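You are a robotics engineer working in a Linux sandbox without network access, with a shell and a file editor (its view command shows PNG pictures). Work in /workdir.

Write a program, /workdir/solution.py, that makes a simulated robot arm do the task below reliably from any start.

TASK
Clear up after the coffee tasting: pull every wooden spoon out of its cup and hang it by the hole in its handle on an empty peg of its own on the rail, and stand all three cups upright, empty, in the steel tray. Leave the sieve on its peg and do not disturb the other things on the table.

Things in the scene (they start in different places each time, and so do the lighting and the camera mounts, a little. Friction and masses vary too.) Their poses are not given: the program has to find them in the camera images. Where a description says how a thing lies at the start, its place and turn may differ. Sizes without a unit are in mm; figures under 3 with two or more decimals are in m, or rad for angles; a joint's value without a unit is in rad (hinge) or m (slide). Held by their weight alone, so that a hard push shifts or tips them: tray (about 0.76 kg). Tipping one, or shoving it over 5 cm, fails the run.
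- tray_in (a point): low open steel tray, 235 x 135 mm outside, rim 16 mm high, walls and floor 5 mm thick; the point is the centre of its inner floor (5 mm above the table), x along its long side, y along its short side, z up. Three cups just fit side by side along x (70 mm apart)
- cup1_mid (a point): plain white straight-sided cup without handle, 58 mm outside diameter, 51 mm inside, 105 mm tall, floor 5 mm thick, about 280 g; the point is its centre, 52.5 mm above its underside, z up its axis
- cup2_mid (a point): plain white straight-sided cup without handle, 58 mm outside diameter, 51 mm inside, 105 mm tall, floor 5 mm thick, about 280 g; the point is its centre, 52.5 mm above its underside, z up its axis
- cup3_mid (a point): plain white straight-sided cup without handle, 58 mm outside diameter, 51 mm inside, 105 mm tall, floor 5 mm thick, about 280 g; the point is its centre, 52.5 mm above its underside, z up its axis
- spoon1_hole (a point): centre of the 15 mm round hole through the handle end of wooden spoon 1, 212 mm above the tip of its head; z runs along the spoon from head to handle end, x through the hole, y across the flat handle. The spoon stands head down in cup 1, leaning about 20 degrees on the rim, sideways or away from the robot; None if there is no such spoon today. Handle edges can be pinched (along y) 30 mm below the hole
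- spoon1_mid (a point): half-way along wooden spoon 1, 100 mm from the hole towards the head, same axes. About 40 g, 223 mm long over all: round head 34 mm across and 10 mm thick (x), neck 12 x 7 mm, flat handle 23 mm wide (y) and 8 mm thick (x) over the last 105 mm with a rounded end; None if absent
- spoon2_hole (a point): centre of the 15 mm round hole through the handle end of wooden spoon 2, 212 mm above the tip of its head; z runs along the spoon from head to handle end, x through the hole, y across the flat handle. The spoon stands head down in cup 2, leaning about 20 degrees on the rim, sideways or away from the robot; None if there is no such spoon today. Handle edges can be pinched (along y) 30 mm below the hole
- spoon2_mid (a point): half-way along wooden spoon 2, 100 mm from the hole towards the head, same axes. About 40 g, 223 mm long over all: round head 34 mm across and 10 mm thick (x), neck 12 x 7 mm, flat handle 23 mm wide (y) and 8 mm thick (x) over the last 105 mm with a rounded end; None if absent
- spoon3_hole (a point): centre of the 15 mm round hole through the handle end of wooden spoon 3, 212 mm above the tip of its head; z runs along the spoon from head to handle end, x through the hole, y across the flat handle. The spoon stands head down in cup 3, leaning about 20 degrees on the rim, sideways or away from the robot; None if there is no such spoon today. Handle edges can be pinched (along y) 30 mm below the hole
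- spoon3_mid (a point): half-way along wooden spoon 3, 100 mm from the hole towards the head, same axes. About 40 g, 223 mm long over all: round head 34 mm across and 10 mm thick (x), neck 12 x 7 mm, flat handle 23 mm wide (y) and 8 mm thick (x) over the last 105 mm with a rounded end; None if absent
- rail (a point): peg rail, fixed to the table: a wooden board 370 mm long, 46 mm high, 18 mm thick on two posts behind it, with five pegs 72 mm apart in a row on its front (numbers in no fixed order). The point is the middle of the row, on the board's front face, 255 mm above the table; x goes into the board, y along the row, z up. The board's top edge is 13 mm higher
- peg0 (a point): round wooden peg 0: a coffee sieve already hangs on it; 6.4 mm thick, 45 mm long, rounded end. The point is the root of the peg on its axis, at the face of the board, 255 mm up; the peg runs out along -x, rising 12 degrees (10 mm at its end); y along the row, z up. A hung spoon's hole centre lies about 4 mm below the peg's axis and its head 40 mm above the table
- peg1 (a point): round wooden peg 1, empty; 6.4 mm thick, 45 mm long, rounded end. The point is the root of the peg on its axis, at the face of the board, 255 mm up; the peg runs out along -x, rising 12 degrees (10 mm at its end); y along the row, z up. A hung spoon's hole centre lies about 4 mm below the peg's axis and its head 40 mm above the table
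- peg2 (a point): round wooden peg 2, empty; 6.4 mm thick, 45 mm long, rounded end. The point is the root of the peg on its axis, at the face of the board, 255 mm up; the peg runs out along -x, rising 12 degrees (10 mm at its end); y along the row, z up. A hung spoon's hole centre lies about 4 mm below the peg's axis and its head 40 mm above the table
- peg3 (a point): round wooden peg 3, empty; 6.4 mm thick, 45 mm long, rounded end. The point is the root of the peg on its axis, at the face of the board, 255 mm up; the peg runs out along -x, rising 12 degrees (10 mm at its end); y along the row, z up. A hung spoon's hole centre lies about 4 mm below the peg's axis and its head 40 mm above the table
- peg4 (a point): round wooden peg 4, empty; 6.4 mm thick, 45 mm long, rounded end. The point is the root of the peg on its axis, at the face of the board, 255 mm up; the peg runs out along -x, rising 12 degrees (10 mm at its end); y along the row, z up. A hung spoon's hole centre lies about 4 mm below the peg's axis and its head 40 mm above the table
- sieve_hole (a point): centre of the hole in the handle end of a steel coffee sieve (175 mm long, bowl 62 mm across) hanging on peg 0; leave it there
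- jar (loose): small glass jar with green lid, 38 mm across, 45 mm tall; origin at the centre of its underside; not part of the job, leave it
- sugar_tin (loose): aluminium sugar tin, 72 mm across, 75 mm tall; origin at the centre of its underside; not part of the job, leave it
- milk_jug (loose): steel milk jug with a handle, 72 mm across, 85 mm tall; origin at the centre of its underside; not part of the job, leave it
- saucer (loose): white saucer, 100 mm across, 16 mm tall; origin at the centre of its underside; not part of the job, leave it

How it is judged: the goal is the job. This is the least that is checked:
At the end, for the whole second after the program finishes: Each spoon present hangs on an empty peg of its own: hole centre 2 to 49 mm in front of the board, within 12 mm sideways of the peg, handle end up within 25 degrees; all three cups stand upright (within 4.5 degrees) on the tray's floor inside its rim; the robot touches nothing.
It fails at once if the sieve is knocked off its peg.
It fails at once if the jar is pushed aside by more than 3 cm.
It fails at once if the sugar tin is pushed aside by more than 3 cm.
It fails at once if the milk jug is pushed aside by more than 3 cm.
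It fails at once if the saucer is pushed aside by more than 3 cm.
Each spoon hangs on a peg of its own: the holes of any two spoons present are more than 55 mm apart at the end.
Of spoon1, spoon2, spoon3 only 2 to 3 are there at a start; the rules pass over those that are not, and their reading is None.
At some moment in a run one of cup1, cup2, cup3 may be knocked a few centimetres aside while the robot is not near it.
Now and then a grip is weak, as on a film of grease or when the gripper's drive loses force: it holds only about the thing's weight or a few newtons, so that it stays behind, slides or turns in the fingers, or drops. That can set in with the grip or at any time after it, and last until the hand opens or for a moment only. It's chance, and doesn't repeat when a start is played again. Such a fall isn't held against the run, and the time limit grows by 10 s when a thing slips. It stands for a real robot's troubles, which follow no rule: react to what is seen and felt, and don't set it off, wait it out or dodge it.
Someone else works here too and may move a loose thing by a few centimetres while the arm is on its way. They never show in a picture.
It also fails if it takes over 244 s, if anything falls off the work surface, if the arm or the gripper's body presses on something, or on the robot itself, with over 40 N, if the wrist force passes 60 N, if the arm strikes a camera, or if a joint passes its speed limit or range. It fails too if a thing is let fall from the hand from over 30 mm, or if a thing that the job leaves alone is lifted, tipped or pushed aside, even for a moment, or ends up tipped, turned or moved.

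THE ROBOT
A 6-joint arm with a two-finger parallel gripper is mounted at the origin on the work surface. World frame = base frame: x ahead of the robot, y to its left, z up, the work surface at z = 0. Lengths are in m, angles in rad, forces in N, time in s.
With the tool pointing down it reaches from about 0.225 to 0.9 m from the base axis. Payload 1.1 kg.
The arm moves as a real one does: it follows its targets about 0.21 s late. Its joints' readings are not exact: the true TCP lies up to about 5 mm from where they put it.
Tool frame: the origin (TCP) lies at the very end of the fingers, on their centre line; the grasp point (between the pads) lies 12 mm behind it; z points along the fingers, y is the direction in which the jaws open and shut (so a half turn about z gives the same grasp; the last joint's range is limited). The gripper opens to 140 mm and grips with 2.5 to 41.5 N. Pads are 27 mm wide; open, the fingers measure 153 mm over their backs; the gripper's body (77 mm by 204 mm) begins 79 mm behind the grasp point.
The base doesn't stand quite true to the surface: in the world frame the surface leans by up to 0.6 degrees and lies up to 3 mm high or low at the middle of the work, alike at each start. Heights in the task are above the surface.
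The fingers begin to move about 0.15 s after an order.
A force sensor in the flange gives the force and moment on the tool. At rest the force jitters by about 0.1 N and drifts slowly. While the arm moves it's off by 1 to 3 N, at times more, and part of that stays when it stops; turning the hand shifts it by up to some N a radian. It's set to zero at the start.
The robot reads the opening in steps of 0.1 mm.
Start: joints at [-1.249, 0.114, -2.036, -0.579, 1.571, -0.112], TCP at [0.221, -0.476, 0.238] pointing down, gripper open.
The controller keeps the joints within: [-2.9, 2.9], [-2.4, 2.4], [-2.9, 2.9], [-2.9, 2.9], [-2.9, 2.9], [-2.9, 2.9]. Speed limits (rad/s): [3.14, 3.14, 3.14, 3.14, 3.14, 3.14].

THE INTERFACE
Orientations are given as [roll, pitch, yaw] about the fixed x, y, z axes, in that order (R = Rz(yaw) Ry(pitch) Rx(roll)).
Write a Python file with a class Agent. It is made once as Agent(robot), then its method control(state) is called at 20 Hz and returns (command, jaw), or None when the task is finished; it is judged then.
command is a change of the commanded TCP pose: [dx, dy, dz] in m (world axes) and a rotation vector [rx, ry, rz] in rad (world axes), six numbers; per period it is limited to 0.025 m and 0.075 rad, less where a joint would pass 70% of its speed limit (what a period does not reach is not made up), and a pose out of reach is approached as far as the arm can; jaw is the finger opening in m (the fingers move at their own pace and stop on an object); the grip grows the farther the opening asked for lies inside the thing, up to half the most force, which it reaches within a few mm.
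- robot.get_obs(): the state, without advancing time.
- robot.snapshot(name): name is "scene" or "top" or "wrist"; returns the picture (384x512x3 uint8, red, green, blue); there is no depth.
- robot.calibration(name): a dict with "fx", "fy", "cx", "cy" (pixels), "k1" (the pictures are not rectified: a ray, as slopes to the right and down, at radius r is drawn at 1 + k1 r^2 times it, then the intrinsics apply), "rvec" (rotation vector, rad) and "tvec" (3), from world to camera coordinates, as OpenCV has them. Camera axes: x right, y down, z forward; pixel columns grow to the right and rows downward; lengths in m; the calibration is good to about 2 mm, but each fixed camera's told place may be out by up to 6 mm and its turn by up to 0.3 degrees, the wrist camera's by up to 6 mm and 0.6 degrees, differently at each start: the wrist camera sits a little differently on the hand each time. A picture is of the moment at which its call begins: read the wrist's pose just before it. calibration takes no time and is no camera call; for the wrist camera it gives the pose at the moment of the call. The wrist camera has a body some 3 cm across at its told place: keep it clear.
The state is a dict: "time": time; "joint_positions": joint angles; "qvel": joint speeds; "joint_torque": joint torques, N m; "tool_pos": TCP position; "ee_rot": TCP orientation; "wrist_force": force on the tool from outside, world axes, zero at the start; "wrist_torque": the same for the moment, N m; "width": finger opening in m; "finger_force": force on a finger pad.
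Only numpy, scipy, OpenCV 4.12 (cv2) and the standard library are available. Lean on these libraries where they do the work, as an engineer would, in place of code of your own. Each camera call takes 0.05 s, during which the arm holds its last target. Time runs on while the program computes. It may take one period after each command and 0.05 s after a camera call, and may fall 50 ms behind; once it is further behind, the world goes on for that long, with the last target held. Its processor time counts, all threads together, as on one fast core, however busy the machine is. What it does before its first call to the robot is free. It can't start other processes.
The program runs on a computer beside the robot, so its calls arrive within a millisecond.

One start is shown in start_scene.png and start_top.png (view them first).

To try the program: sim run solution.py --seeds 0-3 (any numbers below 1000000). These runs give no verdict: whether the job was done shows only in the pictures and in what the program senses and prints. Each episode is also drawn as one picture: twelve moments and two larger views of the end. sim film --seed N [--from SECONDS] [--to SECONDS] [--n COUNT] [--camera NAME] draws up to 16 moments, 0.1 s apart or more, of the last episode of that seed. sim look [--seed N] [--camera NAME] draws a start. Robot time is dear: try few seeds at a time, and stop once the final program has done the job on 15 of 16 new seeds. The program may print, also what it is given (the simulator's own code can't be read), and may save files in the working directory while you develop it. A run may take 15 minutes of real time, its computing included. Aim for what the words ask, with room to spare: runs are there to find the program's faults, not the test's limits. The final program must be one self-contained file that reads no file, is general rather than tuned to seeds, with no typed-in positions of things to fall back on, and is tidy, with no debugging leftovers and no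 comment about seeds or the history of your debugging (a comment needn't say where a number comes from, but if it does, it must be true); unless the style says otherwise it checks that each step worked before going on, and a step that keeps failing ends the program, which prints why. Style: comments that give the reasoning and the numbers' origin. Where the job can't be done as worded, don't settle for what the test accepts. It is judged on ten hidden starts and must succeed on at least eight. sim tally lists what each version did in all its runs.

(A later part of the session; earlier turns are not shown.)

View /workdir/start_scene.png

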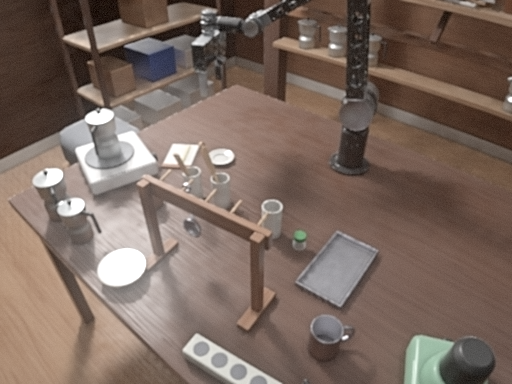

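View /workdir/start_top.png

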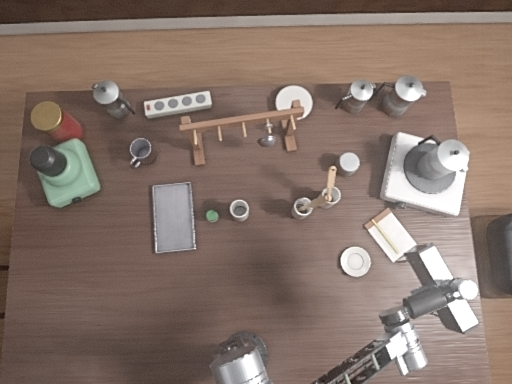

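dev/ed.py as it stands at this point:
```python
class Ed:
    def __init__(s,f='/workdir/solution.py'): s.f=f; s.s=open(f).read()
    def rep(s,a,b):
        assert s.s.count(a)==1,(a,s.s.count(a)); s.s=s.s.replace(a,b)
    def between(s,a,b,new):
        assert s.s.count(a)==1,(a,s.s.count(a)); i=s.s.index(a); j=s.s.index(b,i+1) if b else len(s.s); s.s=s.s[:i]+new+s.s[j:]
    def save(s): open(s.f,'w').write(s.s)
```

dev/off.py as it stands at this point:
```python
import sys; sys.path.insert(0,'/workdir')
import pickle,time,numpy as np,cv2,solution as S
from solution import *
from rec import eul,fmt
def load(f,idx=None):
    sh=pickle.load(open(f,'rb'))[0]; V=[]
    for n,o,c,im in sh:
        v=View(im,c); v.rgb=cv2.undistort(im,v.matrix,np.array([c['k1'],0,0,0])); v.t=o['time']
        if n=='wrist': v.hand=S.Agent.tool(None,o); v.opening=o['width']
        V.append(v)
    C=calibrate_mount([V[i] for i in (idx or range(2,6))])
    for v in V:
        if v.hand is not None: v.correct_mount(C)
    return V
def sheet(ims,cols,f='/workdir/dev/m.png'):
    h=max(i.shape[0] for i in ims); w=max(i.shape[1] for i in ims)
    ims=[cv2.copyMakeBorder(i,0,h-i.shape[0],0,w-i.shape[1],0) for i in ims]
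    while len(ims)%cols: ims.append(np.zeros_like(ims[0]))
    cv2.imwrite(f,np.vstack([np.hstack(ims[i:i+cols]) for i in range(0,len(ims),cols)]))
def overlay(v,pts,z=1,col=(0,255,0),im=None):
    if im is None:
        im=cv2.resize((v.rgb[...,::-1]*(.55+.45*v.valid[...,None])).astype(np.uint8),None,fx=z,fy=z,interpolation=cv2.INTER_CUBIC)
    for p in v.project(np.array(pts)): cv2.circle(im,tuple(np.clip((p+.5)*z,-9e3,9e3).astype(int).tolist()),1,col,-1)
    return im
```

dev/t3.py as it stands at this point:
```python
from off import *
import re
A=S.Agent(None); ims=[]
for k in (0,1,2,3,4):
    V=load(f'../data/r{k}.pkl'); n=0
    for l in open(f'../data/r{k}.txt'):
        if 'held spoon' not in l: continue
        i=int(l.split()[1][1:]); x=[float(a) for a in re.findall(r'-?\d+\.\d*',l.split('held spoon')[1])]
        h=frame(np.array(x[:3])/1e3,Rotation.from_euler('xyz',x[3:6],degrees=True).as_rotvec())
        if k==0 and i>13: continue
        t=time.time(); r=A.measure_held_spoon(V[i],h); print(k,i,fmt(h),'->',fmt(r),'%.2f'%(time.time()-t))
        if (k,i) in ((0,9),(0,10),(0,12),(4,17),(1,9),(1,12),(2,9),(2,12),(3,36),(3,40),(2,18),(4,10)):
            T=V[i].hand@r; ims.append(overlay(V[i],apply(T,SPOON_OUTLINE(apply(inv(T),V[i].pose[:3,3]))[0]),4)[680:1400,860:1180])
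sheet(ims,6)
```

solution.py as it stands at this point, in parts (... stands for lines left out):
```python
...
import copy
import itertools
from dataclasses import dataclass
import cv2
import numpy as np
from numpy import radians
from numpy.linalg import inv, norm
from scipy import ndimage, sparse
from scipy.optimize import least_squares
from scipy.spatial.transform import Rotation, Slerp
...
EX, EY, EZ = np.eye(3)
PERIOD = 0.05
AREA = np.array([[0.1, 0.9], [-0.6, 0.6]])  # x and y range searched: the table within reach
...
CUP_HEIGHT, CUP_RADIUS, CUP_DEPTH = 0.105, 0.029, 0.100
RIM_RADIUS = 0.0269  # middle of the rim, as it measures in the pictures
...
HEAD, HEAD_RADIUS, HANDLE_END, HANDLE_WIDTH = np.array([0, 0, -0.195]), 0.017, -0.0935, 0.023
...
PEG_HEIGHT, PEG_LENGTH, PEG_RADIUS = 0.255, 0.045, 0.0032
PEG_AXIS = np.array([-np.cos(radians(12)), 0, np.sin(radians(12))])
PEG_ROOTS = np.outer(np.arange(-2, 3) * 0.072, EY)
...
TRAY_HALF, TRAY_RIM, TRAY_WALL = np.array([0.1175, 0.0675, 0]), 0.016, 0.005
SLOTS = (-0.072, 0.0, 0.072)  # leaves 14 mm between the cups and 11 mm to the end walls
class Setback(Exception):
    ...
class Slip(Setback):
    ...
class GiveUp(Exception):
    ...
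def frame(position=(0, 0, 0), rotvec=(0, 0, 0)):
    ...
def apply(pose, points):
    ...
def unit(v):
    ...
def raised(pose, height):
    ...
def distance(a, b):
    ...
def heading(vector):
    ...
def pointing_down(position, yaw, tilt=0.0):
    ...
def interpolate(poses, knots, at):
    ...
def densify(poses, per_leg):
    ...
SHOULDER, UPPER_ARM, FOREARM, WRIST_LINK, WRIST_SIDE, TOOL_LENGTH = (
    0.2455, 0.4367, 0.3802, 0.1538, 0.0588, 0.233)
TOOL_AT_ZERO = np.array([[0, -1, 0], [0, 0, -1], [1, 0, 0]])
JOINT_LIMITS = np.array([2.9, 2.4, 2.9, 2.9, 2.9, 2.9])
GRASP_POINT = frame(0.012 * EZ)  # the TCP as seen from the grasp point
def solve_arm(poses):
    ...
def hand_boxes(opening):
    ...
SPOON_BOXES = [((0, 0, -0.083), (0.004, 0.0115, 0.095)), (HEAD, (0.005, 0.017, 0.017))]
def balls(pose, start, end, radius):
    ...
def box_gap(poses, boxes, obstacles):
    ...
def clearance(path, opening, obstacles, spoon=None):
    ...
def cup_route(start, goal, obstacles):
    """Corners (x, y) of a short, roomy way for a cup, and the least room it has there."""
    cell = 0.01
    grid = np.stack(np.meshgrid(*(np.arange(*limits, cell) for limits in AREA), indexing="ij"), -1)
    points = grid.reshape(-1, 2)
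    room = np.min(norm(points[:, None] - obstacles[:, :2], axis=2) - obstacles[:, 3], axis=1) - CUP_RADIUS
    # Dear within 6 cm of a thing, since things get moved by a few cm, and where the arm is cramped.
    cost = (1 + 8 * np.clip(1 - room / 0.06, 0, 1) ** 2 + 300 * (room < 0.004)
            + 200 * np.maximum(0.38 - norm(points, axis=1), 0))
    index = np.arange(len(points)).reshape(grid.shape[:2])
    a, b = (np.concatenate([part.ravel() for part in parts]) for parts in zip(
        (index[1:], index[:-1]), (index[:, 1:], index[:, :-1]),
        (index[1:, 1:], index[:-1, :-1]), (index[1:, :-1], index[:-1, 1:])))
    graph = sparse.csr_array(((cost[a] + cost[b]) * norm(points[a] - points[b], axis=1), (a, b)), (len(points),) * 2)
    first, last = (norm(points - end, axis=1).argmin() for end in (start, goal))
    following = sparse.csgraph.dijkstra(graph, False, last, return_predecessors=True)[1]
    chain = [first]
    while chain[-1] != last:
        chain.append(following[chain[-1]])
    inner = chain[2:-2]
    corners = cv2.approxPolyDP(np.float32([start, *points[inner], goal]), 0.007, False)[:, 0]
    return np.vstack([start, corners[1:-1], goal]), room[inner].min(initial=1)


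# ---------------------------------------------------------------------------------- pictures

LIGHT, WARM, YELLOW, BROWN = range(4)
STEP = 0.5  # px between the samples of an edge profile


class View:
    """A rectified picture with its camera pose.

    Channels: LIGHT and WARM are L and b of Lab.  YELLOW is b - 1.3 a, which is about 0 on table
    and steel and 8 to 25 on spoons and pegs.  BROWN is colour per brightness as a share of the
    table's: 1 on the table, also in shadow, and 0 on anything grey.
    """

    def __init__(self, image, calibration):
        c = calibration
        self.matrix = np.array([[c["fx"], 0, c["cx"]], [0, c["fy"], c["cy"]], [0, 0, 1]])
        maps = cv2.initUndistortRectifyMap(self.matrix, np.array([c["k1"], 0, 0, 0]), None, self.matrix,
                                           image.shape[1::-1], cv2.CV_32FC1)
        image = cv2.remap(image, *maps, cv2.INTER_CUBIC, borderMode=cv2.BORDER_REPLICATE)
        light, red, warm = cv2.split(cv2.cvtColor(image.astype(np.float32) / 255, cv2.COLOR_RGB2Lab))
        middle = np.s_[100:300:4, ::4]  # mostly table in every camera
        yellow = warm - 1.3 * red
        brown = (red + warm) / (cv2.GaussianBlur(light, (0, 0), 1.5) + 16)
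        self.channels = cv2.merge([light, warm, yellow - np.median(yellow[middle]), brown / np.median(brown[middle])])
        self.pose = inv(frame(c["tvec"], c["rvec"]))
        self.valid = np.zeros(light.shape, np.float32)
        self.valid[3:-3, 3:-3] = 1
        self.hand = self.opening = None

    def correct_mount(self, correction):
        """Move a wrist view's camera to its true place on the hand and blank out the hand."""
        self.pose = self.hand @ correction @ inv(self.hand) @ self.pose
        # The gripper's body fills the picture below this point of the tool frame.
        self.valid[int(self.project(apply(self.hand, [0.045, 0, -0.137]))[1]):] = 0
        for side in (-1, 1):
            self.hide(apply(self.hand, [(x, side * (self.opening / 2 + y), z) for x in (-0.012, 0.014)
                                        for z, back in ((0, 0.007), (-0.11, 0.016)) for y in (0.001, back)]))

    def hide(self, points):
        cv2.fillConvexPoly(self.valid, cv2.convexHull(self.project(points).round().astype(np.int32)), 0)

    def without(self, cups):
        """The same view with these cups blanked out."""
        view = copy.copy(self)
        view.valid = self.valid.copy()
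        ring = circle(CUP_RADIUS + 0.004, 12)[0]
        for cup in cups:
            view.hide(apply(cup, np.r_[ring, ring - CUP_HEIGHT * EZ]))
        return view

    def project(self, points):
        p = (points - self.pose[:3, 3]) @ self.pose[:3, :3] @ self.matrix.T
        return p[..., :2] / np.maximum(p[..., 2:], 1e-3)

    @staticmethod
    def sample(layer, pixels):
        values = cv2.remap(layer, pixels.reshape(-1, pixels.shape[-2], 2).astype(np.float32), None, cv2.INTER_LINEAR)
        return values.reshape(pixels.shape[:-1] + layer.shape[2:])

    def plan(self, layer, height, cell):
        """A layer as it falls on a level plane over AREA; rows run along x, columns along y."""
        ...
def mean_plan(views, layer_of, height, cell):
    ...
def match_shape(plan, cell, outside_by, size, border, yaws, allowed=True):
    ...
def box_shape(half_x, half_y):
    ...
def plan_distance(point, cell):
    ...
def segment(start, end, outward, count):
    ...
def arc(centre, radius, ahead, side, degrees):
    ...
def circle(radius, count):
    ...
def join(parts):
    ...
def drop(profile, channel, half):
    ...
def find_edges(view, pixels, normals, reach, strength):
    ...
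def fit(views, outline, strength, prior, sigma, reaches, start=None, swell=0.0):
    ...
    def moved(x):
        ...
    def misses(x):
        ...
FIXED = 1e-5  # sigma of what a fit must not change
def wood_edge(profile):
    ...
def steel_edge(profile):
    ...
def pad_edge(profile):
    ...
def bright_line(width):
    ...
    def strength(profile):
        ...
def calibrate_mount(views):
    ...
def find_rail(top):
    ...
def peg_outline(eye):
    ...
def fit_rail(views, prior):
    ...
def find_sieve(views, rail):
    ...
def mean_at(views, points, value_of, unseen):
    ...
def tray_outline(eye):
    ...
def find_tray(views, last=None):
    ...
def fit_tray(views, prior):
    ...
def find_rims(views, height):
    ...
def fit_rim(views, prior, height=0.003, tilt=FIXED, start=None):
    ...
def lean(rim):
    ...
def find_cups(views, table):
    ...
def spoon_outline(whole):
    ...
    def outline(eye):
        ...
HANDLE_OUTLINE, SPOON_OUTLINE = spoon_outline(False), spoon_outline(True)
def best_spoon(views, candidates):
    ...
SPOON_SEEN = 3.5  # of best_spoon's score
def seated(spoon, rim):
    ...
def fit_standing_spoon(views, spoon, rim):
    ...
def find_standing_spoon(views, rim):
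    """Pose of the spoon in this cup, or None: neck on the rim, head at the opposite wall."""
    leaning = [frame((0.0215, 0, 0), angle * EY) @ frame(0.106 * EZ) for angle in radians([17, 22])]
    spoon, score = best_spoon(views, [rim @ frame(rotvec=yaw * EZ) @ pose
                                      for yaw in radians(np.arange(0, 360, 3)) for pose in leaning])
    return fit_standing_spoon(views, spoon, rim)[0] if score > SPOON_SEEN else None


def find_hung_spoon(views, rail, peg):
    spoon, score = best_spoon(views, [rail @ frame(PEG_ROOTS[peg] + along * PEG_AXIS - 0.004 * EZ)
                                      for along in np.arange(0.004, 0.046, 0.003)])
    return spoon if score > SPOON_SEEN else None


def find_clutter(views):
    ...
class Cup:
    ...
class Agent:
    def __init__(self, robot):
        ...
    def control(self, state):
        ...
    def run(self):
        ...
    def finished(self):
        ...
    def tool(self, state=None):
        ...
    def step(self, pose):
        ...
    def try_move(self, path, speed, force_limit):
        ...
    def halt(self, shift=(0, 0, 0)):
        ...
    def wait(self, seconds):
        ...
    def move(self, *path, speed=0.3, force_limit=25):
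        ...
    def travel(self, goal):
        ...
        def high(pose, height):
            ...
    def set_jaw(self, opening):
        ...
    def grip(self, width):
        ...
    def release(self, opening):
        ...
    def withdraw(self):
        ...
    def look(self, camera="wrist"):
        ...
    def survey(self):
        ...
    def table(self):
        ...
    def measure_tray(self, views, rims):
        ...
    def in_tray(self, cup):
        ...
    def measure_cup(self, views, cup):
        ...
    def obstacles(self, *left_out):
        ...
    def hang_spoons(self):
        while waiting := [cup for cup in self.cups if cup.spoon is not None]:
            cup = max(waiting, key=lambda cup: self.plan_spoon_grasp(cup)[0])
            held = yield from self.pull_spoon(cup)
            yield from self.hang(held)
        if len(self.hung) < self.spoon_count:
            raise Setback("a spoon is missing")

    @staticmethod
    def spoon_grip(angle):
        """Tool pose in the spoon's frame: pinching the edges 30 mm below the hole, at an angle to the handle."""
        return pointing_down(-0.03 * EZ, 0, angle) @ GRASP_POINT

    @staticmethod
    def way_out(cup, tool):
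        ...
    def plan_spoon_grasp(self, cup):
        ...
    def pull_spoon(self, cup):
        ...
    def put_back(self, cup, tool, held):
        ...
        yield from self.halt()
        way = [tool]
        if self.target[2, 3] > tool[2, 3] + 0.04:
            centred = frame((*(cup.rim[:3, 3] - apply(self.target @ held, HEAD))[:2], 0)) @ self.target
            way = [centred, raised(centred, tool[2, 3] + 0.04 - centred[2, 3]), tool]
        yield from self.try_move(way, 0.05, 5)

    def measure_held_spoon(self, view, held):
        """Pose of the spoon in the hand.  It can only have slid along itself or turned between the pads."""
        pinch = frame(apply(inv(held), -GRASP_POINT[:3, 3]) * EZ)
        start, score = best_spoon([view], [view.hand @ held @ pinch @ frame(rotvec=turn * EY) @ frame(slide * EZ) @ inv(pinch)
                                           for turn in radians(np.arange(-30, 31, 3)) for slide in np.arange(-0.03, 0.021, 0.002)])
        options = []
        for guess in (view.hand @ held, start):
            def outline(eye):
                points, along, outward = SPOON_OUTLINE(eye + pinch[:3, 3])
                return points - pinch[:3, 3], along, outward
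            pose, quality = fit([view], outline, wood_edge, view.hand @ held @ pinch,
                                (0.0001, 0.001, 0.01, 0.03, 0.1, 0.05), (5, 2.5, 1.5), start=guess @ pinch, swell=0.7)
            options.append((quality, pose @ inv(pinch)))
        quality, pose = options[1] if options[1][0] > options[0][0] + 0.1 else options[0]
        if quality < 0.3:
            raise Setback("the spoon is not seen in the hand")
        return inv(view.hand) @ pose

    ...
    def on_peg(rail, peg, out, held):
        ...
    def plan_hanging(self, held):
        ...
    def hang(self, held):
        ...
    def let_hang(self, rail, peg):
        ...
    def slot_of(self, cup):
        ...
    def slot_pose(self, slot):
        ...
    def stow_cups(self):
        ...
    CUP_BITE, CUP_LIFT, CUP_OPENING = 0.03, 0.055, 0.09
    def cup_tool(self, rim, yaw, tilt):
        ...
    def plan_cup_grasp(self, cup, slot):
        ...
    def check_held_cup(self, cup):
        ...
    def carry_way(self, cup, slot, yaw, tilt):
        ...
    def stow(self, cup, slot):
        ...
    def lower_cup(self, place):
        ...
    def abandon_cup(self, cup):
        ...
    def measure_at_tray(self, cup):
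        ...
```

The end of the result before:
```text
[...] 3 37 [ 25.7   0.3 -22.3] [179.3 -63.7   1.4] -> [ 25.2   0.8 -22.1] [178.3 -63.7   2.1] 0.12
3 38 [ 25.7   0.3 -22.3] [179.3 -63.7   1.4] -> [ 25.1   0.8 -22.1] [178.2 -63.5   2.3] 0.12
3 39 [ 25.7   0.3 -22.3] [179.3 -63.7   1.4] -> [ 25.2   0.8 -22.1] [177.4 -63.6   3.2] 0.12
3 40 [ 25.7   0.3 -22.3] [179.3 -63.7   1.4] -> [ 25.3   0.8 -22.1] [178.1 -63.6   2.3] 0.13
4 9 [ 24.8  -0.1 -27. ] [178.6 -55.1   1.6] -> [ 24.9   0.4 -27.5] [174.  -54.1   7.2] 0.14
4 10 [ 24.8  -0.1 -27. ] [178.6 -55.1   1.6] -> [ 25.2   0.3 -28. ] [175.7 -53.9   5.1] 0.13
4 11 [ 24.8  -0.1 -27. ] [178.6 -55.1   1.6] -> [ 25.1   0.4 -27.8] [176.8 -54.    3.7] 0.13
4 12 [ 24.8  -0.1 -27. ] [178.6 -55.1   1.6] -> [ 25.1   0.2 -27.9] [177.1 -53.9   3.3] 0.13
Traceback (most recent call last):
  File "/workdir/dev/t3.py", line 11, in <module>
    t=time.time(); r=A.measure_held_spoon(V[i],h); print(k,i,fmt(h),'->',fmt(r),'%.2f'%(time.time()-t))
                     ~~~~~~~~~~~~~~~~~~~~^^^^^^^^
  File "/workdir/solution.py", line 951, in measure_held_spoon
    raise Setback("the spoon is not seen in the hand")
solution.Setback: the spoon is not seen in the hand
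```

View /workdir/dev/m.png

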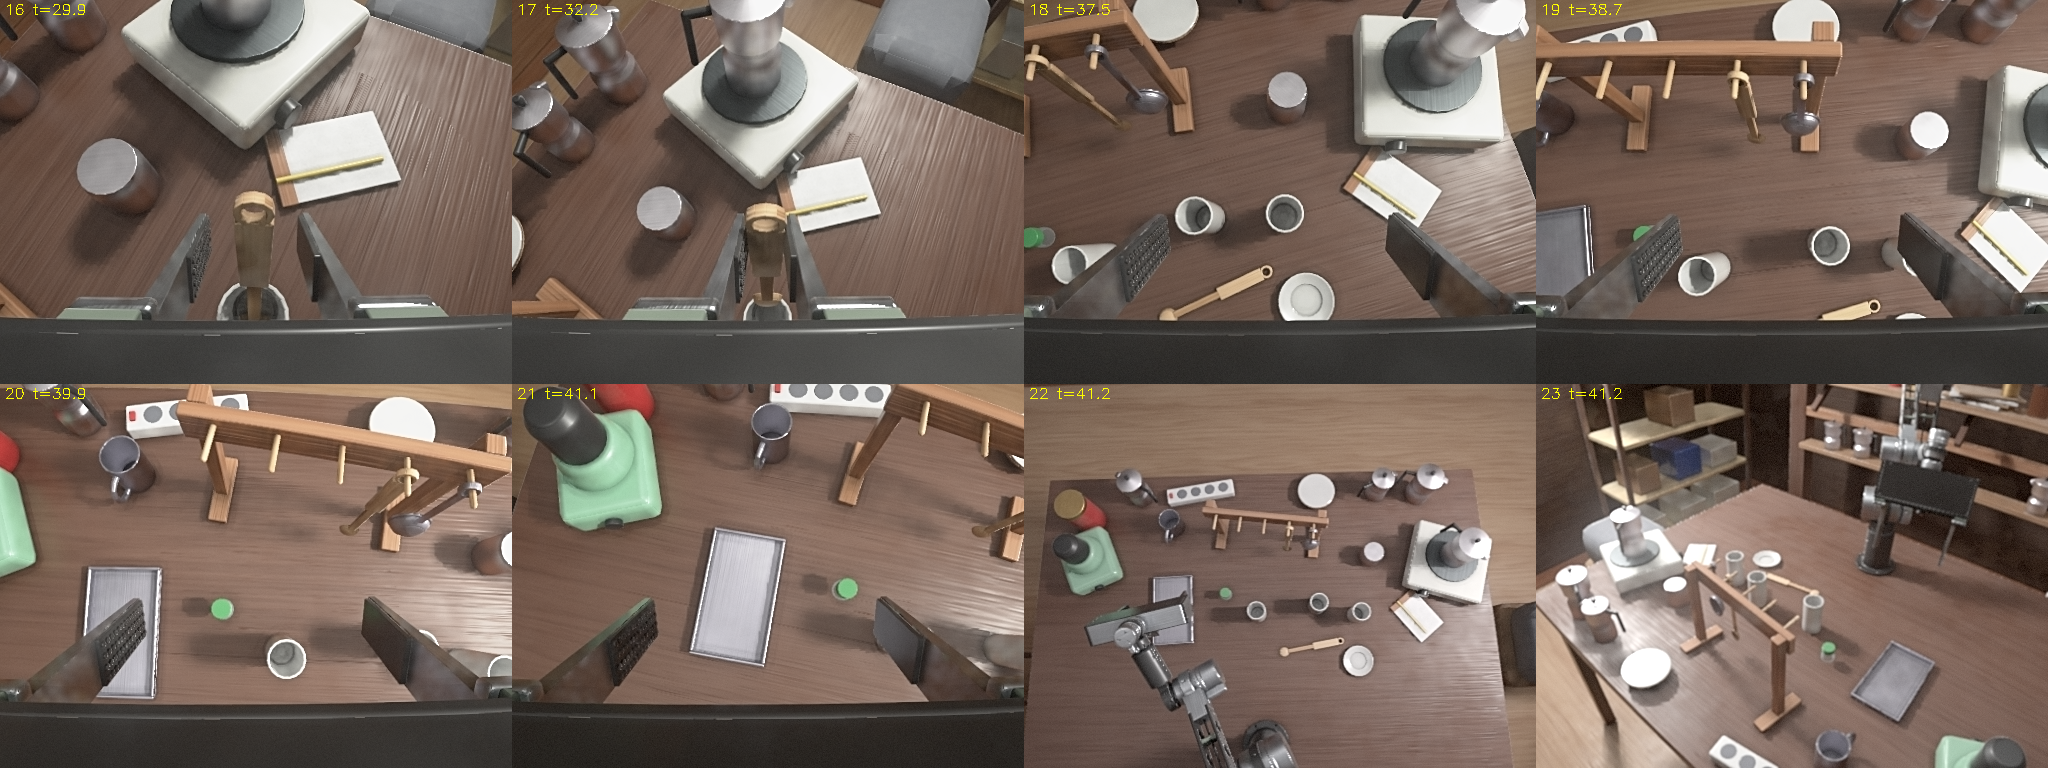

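```bash
cd /workdir/dev; python3 - <<'E'
from ed import Ed
e=Ed(); rep=e.rep
e.between("    def measure_held_spoon(","    @staticmethod\n    def on_peg","")
rep('''def find_hung_spoon(''','''def spoon_edge_scores(view, poses):
    """For each pose, how much of the spoon's outline lies on edges of wood (0 to 1)."""
    points, _, outward = SPOON_OUTLINE(apply(inv(poses[0]), view.pose[:3, 3]))
    pixels = view.project(apply(poses, points))
    normals = unit(view.project(apply(poses, points + 1e-3 * outward)) - pixels)
    step = view.sample(view.channels, pixels - 1.5 * normals) - view.sample(view.channels, pixels + 1.5 * normals)
    edge = np.clip(step[..., YELLOW] / 3, -0.5, 1) * np.minimum(0.5 + abs(step[..., LIGHT]) / 20, 1)
    # The ends and shoulders tell where the spoon is; the long sides fit almost any slip.
    weight = view.sample(view.valid, pixels) * (0.2 + abs(outward[:, 2]))
    return np.sum(edge * weight, axis=1) / (weight.sum(axis=1) + 3)


def measure_held_spoon(view, held):
    """Pose of the spoon in the hand, given the last one, and whether it has slipped since."""
    pinch = frame(apply(inv(held), -GRASP_POINT[:3, 3])[2] * EZ)

    def fit_about_pinch(spoon, across):
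        def outline(eye):
            points, along, outward = SPOON_OUTLINE(eye + pinch[:3, 3])
            return points - pinch[:3, 3], along, outward
        sigma = (across, 0.001, 0.003, 0.02, 0.05, 0.05)
        return fit([view], outline, wood_edge, spoon @ pinch, sigma, (3, 1.5), swell=0.7)[0] @ inv(pinch)

    # One picture tells depth poorly, so unless it has slipped the spoon keeps its place across the pads.
    kept = fit_about_pinch(view.hand @ held, 0.0001)
    shifts = np.array([frame((x, 0, z)) for x in np.arange(-0.008, 0.0081, 0.002) for z in np.arange(-0.03, 0.0101, 0.002)])
    turns = np.array([frame(rotvec=angle * EY) for angle in radians(np.arange(-27, 27.1, 1.5))])
    poses = (kept @ pinch @ shifts[:, None] @ turns @ inv(pinch)).reshape(-1, 4, 4)
    scores = spoon_edge_scores(view, np.concatenate([[kept], poses]))
    if scores.max() < 0.2:
        raise Slip("the spoon is not seen in the hand")
    if scores.max() < scores[0] + 0.15:
        return inv(view.hand) @ kept, distance(kept, view.hand @ held) > 0.003
    return inv(view.hand) @ fit_about_pinch(poses[scores.argmax() - 1], 0.003), True


def find_hung_spoon(''')
e.save()
E
cat > t3.py <<'E'
from off import *
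import re
ims=[]; f=S.spoon_edge_scores
def g(v,p):
    s=f(v,p); print('   kept %.2f best %.2f'%(s[0],s.max()),end=' '); return s
S.spoon_edge_scores=g
for k in (0,1,2,3,4):
    V=load(f'../data/r{k}.pkl'); n=0
    for l in open(f'../data/r{k}.txt'):
        if 'held spoon' not in l: continue
        i=int(l.split()[1][1:]); x=[float(a) for a in re.findall(r'-?\d+\.\d*',l.split('held spoon')[1])]
        h=frame(np.array(x[:3])/1e3,Rotation.from_euler('xyz',x[3:6],degrees=True).as_rotvec())
        if k==0 and i>13: continue
        t=time.time(); r,sl=S.measure_held_spoon(V[i],h); print(k,i,fmt(r),sl,'%.2f'%(time.time()-t),end='')
        if (k,i)!=(4,17):
            h2=h@frame((0,0,-.03),.2*EY)@frame((.002,0,.041)); r2,sl=S.measure_held_spoon(V[i],h2); print('| from wrong prior',(r2[:3,3]-r[:3,3])*1e3,'%.1f'%(eul(r2)-eul(r))[1],sl,end='')
        print()
        if (k,i) in ((0,9),(0,10),(0,12),(4,17),(1,9),(1,12),(2,9),(2,12),(3,36),(3,40),(2,18),(4,10)):
            T=V[i].hand@r; ims.append(overlay(V[i],apply(T,SPOON_OUTLINE(apply(inv(T),V[i].pose[:3,3]))[0]),4)[680:1400,860:1180])
sheet(ims,6)
E
python3 t3.py
```

View /workdir/dev/m.png

```text
   kept 0.84 best 0.84 0 9 [ 23.9   1.1 -27.9] [178.1 -55.1   2.6] False 0.21   kept 0.22 best 0.83 | from wrong prior [-3.4 -0.1  9.4] -1.1 True
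   kept 0.69 best 0.74 0 10 [ 24.    0.7 -28.4] [177.7 -54.5   2.7] False 0.14   kept 0.10 best 0.71 | from wrong prior [-5.4  0.2 13.6] -20.7 True
   kept 0.61 best 0.71 0 11 [ 23.7   0.7 -28. ] [178.7 -54.7   1.8] False 0.15   kept 0.18 best 0.66 | from wrong prior [-2.8  0.1  5.7] -17.9 True
   kept 0.59 best 0.72 0 12 [ 24.    0.8 -28.1] [178.4 -54.9   2.1] False 0.12   kept 0.02 best 0.71 | from wrong prior [-3.3  0.1  6.8] -17.2 True
   kept 0.60 best 0.74 0 13 [ 23.7   0.7 -28. ] [179.3 -54.7   0.9] False 0.14   kept 0.17 best 0.69 | from wrong prior [-3.9 -0.   8.8] -18.5 True
   kept 0.84 best 0.85 1 9 [ 23.4   0.5 -28. ] [-178.6  -54.6   -1.8] False 0.11   kept 0.11 best 0.83 | from wrong prior [-0.7  0.   2. ] -0.2 True
   kept 0.86 best 0.88 1 10 [ 23.4   0.5 -27.9] [-179.3  -54.8   -0.9] False 0.11   kept 0.37 best 0.87 | from wrong prior [-2.8 -0.3  7.9] -1.0 True
   kept 0.87 best 0.88 1 11 [ 23.3   0.5 -27.8] [-179.6  -54.7   -0.5] False 0.12   kept 0.28 best 0.85 | from wrong prior [-3.  -0.3  8.4] -1.1 True
   kept 0.87 best 0.88 1 12 [ 23.3   0.6 -27.8] [-179.9  -54.8   -0.1] False 0.11   kept 0.19 best 0.86 | from wrong prior [-1.2 -0.2  3.4] -0.4 True
   kept 0.83 best 0.84 1 17 [ 23.7   0.4 -27.8] [176.8 -54.6   4.1] False 0.11   kept 0.22 best 0.83 | from wrong prior [ 0.3  0.1 -0.8] 0.2 True
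   kept 0.89 best 0.89 1 18 [ 23.7   0.6 -27.8] [174.9 -54.7   6.5] False 0.11   kept 0.28 best 0.87 | from wrong prior [-1.7 -0.2  5. ] -0.6 True
   kept 0.87 best 0.87 1 19 [ 23.6   0.6 -27.8] [174.8 -54.6   6.5] False 0.11   kept 0.31 best 0.86 | from wrong prior [-0.7 -0.1  2. ] -0.3 True
   kept 0.85 best 0.85 1 20 [ 23.7   0.7 -27.8] [174.9 -54.6   6.5] False 0.11   kept 0.17 best 0.84 | from wrong prior [-0.6 -0.1  1.9] -0.3 True
   kept 0.82 best 0.84 1 31 [ 24.2   0.4 -27.7] [179.2 -54.7   1.2] False 0.12   kept 0.25 best 0.82 | from wrong prior [-1.8 -0.1  5.1] -0.4 True
   kept 0.90 best 0.90 1 32 [ 24.2   0.3 -27.7] [178.1 -54.8   2.3] False 0.11   kept 0.29 best 0.89 | from wrong prior [-2.  -0.2  5.6] -0.7 True
   kept 0.89 best 0.89 1 33 [ 24.1   0.3 -27.7] [177.5 -54.7   3.1] False 0.12   kept 0.31 best 0.88 | from wrong prior [ 0.1 -0.  -0.4] 0.1 True
   kept 0.89 best 0.89 1 34 [ 24.2   0.4 -27.7] [177.7 -54.8   2.9] False 0.11   kept 0.14 best 0.88 | from wrong prior [-1.9 -0.2  5.5] -0.7 True
   kept 0.82 best 0.83 2 9 [ 23.6   0.7 -27.8] [179.  -54.1   1.4] False 0.12   kept 0.08 best 0.82 | from wrong prior [-0.4 -0.   1.2] -0.1 True
   kept 0.80 best 0.80 2 10 [ 23.7   0.7 -28.2] [179.9 -53.8   0.4] False 0.11   kept 0.23 best 0.79 | from wrong prior [-1.4  0.   3.8] -0.4 True
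   kept 0.81 best 0.81 2 11 [ 23.7   0.7 -28.1] [179.4 -54.    0.9] False 0.11   kept 0.17 best 0.81 | from wrong prior [-2.   0.   5.4] -0.5 True
   kept 0.78 best 0.78 2 12 [ 23.5   0.8 -28. ] [179.3 -53.8   1.4] False 0.12   kept 0.14 best 0.78 | from wrong prior [ 0.1 -0.1 -0.6] 0.2 True
   kept 0.80 best 0.80 2 17 [ 23.1   0.5 -26.6] [-177.6  -55.4   -2.6] False 0.11   kept 0.17 best 0.77 | from wrong prior [-1.4  0.1  3.9] -0.5 True
   kept 0.82 best 0.82 2 18 [ 23.4   0.9 -26.9] [-179.1  -55.4   -0.9] False 0.11   kept 0.27 best 0.81 | from wrong prior [-0.8 -0.1  2.2] -0.5 True
   kept 0.75 best 0.76 2 19 [ 23.3   0.9 -26.7] [-177.2  -55.5   -3.2] False 0.12   kept 0.25 best 0.75 | from wrong prior [ 1.6  0.4 -4.7] 0.9 True
   kept 0.74 best 0.74 2 20 [ 23.2   0.6 -26.8] [-177.4  -55.4   -3.1] False 0.11   kept 0.04 best 0.72 | from wrong prior [ 0.1  0.2 -0.5] 0.4 True
   kept 0.68 best 0.75 3 18 [ 23.3   0.6 -28. ] [177.4 -55.    3.6] False 0.11   kept 0.09 best 0.72 | from wrong prior [-8.   0.9 20.2] -29.6 True
   kept 0.84 best 0.84 3 19 [ 23.    0.8 -27.9] [176.  -54.7   5. ] False 0.11   kept 0.31 best 0.83 | from wrong prior [-0.5 -0.1  2. ] -0.4 True
   kept 0.80 best 0.82 3 20 [ 23.2   0.6 -27.7] [178.8 -55.2   1.2] False 0.11   kept 0.23 best 0.80 | from wrong prior [-0.4  0.   1.3] -0.1 True
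   kept 0.79 best 0.81 3 21 [ 23.2   0.7 -27.7] [177.3 -55.3   3.1] False 0.12   kept 0.21 best 0.81 | from wrong prior [-1.  -0.1  3.1] -0.2 True
   kept 0.81 best 0.81 3 22 [ 23.3   0.8 -27.8] [178.  -55.2   2.2] False 0.11   kept 0.20 best 0.80 | from wrong prior [ 1.  -0.  -3.1] 0.6 True
   kept 0.74 best 0.79 3 36 [ 25.2   0.8 -22.1] [177.6 -63.7   3.4] False 0.11   kept 0.21 best 0.75 | from wrong prior [-2.3  0.1  7.7] -1.7 True
   kept 0.84 best 0.86 3 37 [ 24.8   0.9 -22.2] [178.3 -63.2   2.5] False 0.12   kept 0.40 best 0.83 | from wrong prior [-1.5 -0.   5.2] -1.2 True
   kept 0.77 best 0.81 3 38 [ 24.9   0.9 -22.1] [178.1 -63.3   2.7] False 0.12   kept 0.41 best 0.80 | from wrong prior [-2.6 -0.1  8.5] -1.9 True
   kept 0.77 best 0.80 3 39 [ 24.9   0.9 -22.1] [178.2 -63.4   2.6] False 0.11   kept 0.43 best 0.78 | from wrong prior [-1.5 -0.1  5. ] -1.1 True
   kept 0.80 best 0.83 3 40 [ 25.3   0.8 -22.1] [178.  -63.7   2.4] False 0.11   kept 0.28 best 0.76 | from wrong prior [-2.  -0.   6.6] -1.4 True
   kept 0.82 best 0.83 4 9 [ 24.9   0.3 -27.5] [173.8 -54.2   7.4] False 0.11   kept 0.24 best 0.83 | from wrong prior [-2.1 -0.1  6.9] -1.2 True
   kept 0.76 best 0.76 4 10 [ 25.2   0.4 -27.9] [175.7 -54.    5.2] False 0.12   kept 0.26 best 0.76 | from wrong prior [-1.6  0.   5.6] -1.0 True
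   kept 0.78 best 0.78 4 11 [ 25.1   0.4 -27.8] [176.9 -54.    3.6] False 0.11   kept 0.31 best 0.76 | from wrong prior [-2.   0.   6.9] -1.2 True
   kept 0.72 best 0.73 4 12 [ 25.1   0.2 -27.9] [176.8 -54.    3.7] False 0.11   kept 0.05 best 0.72 | from wrong prior [-3.5  0.1 12.3] -2.2 True
   kept -0.04 best 0.70 4 17 [ 17.    0.4 -27.8] [179.5 -62.4   1.1] True 0.12
```

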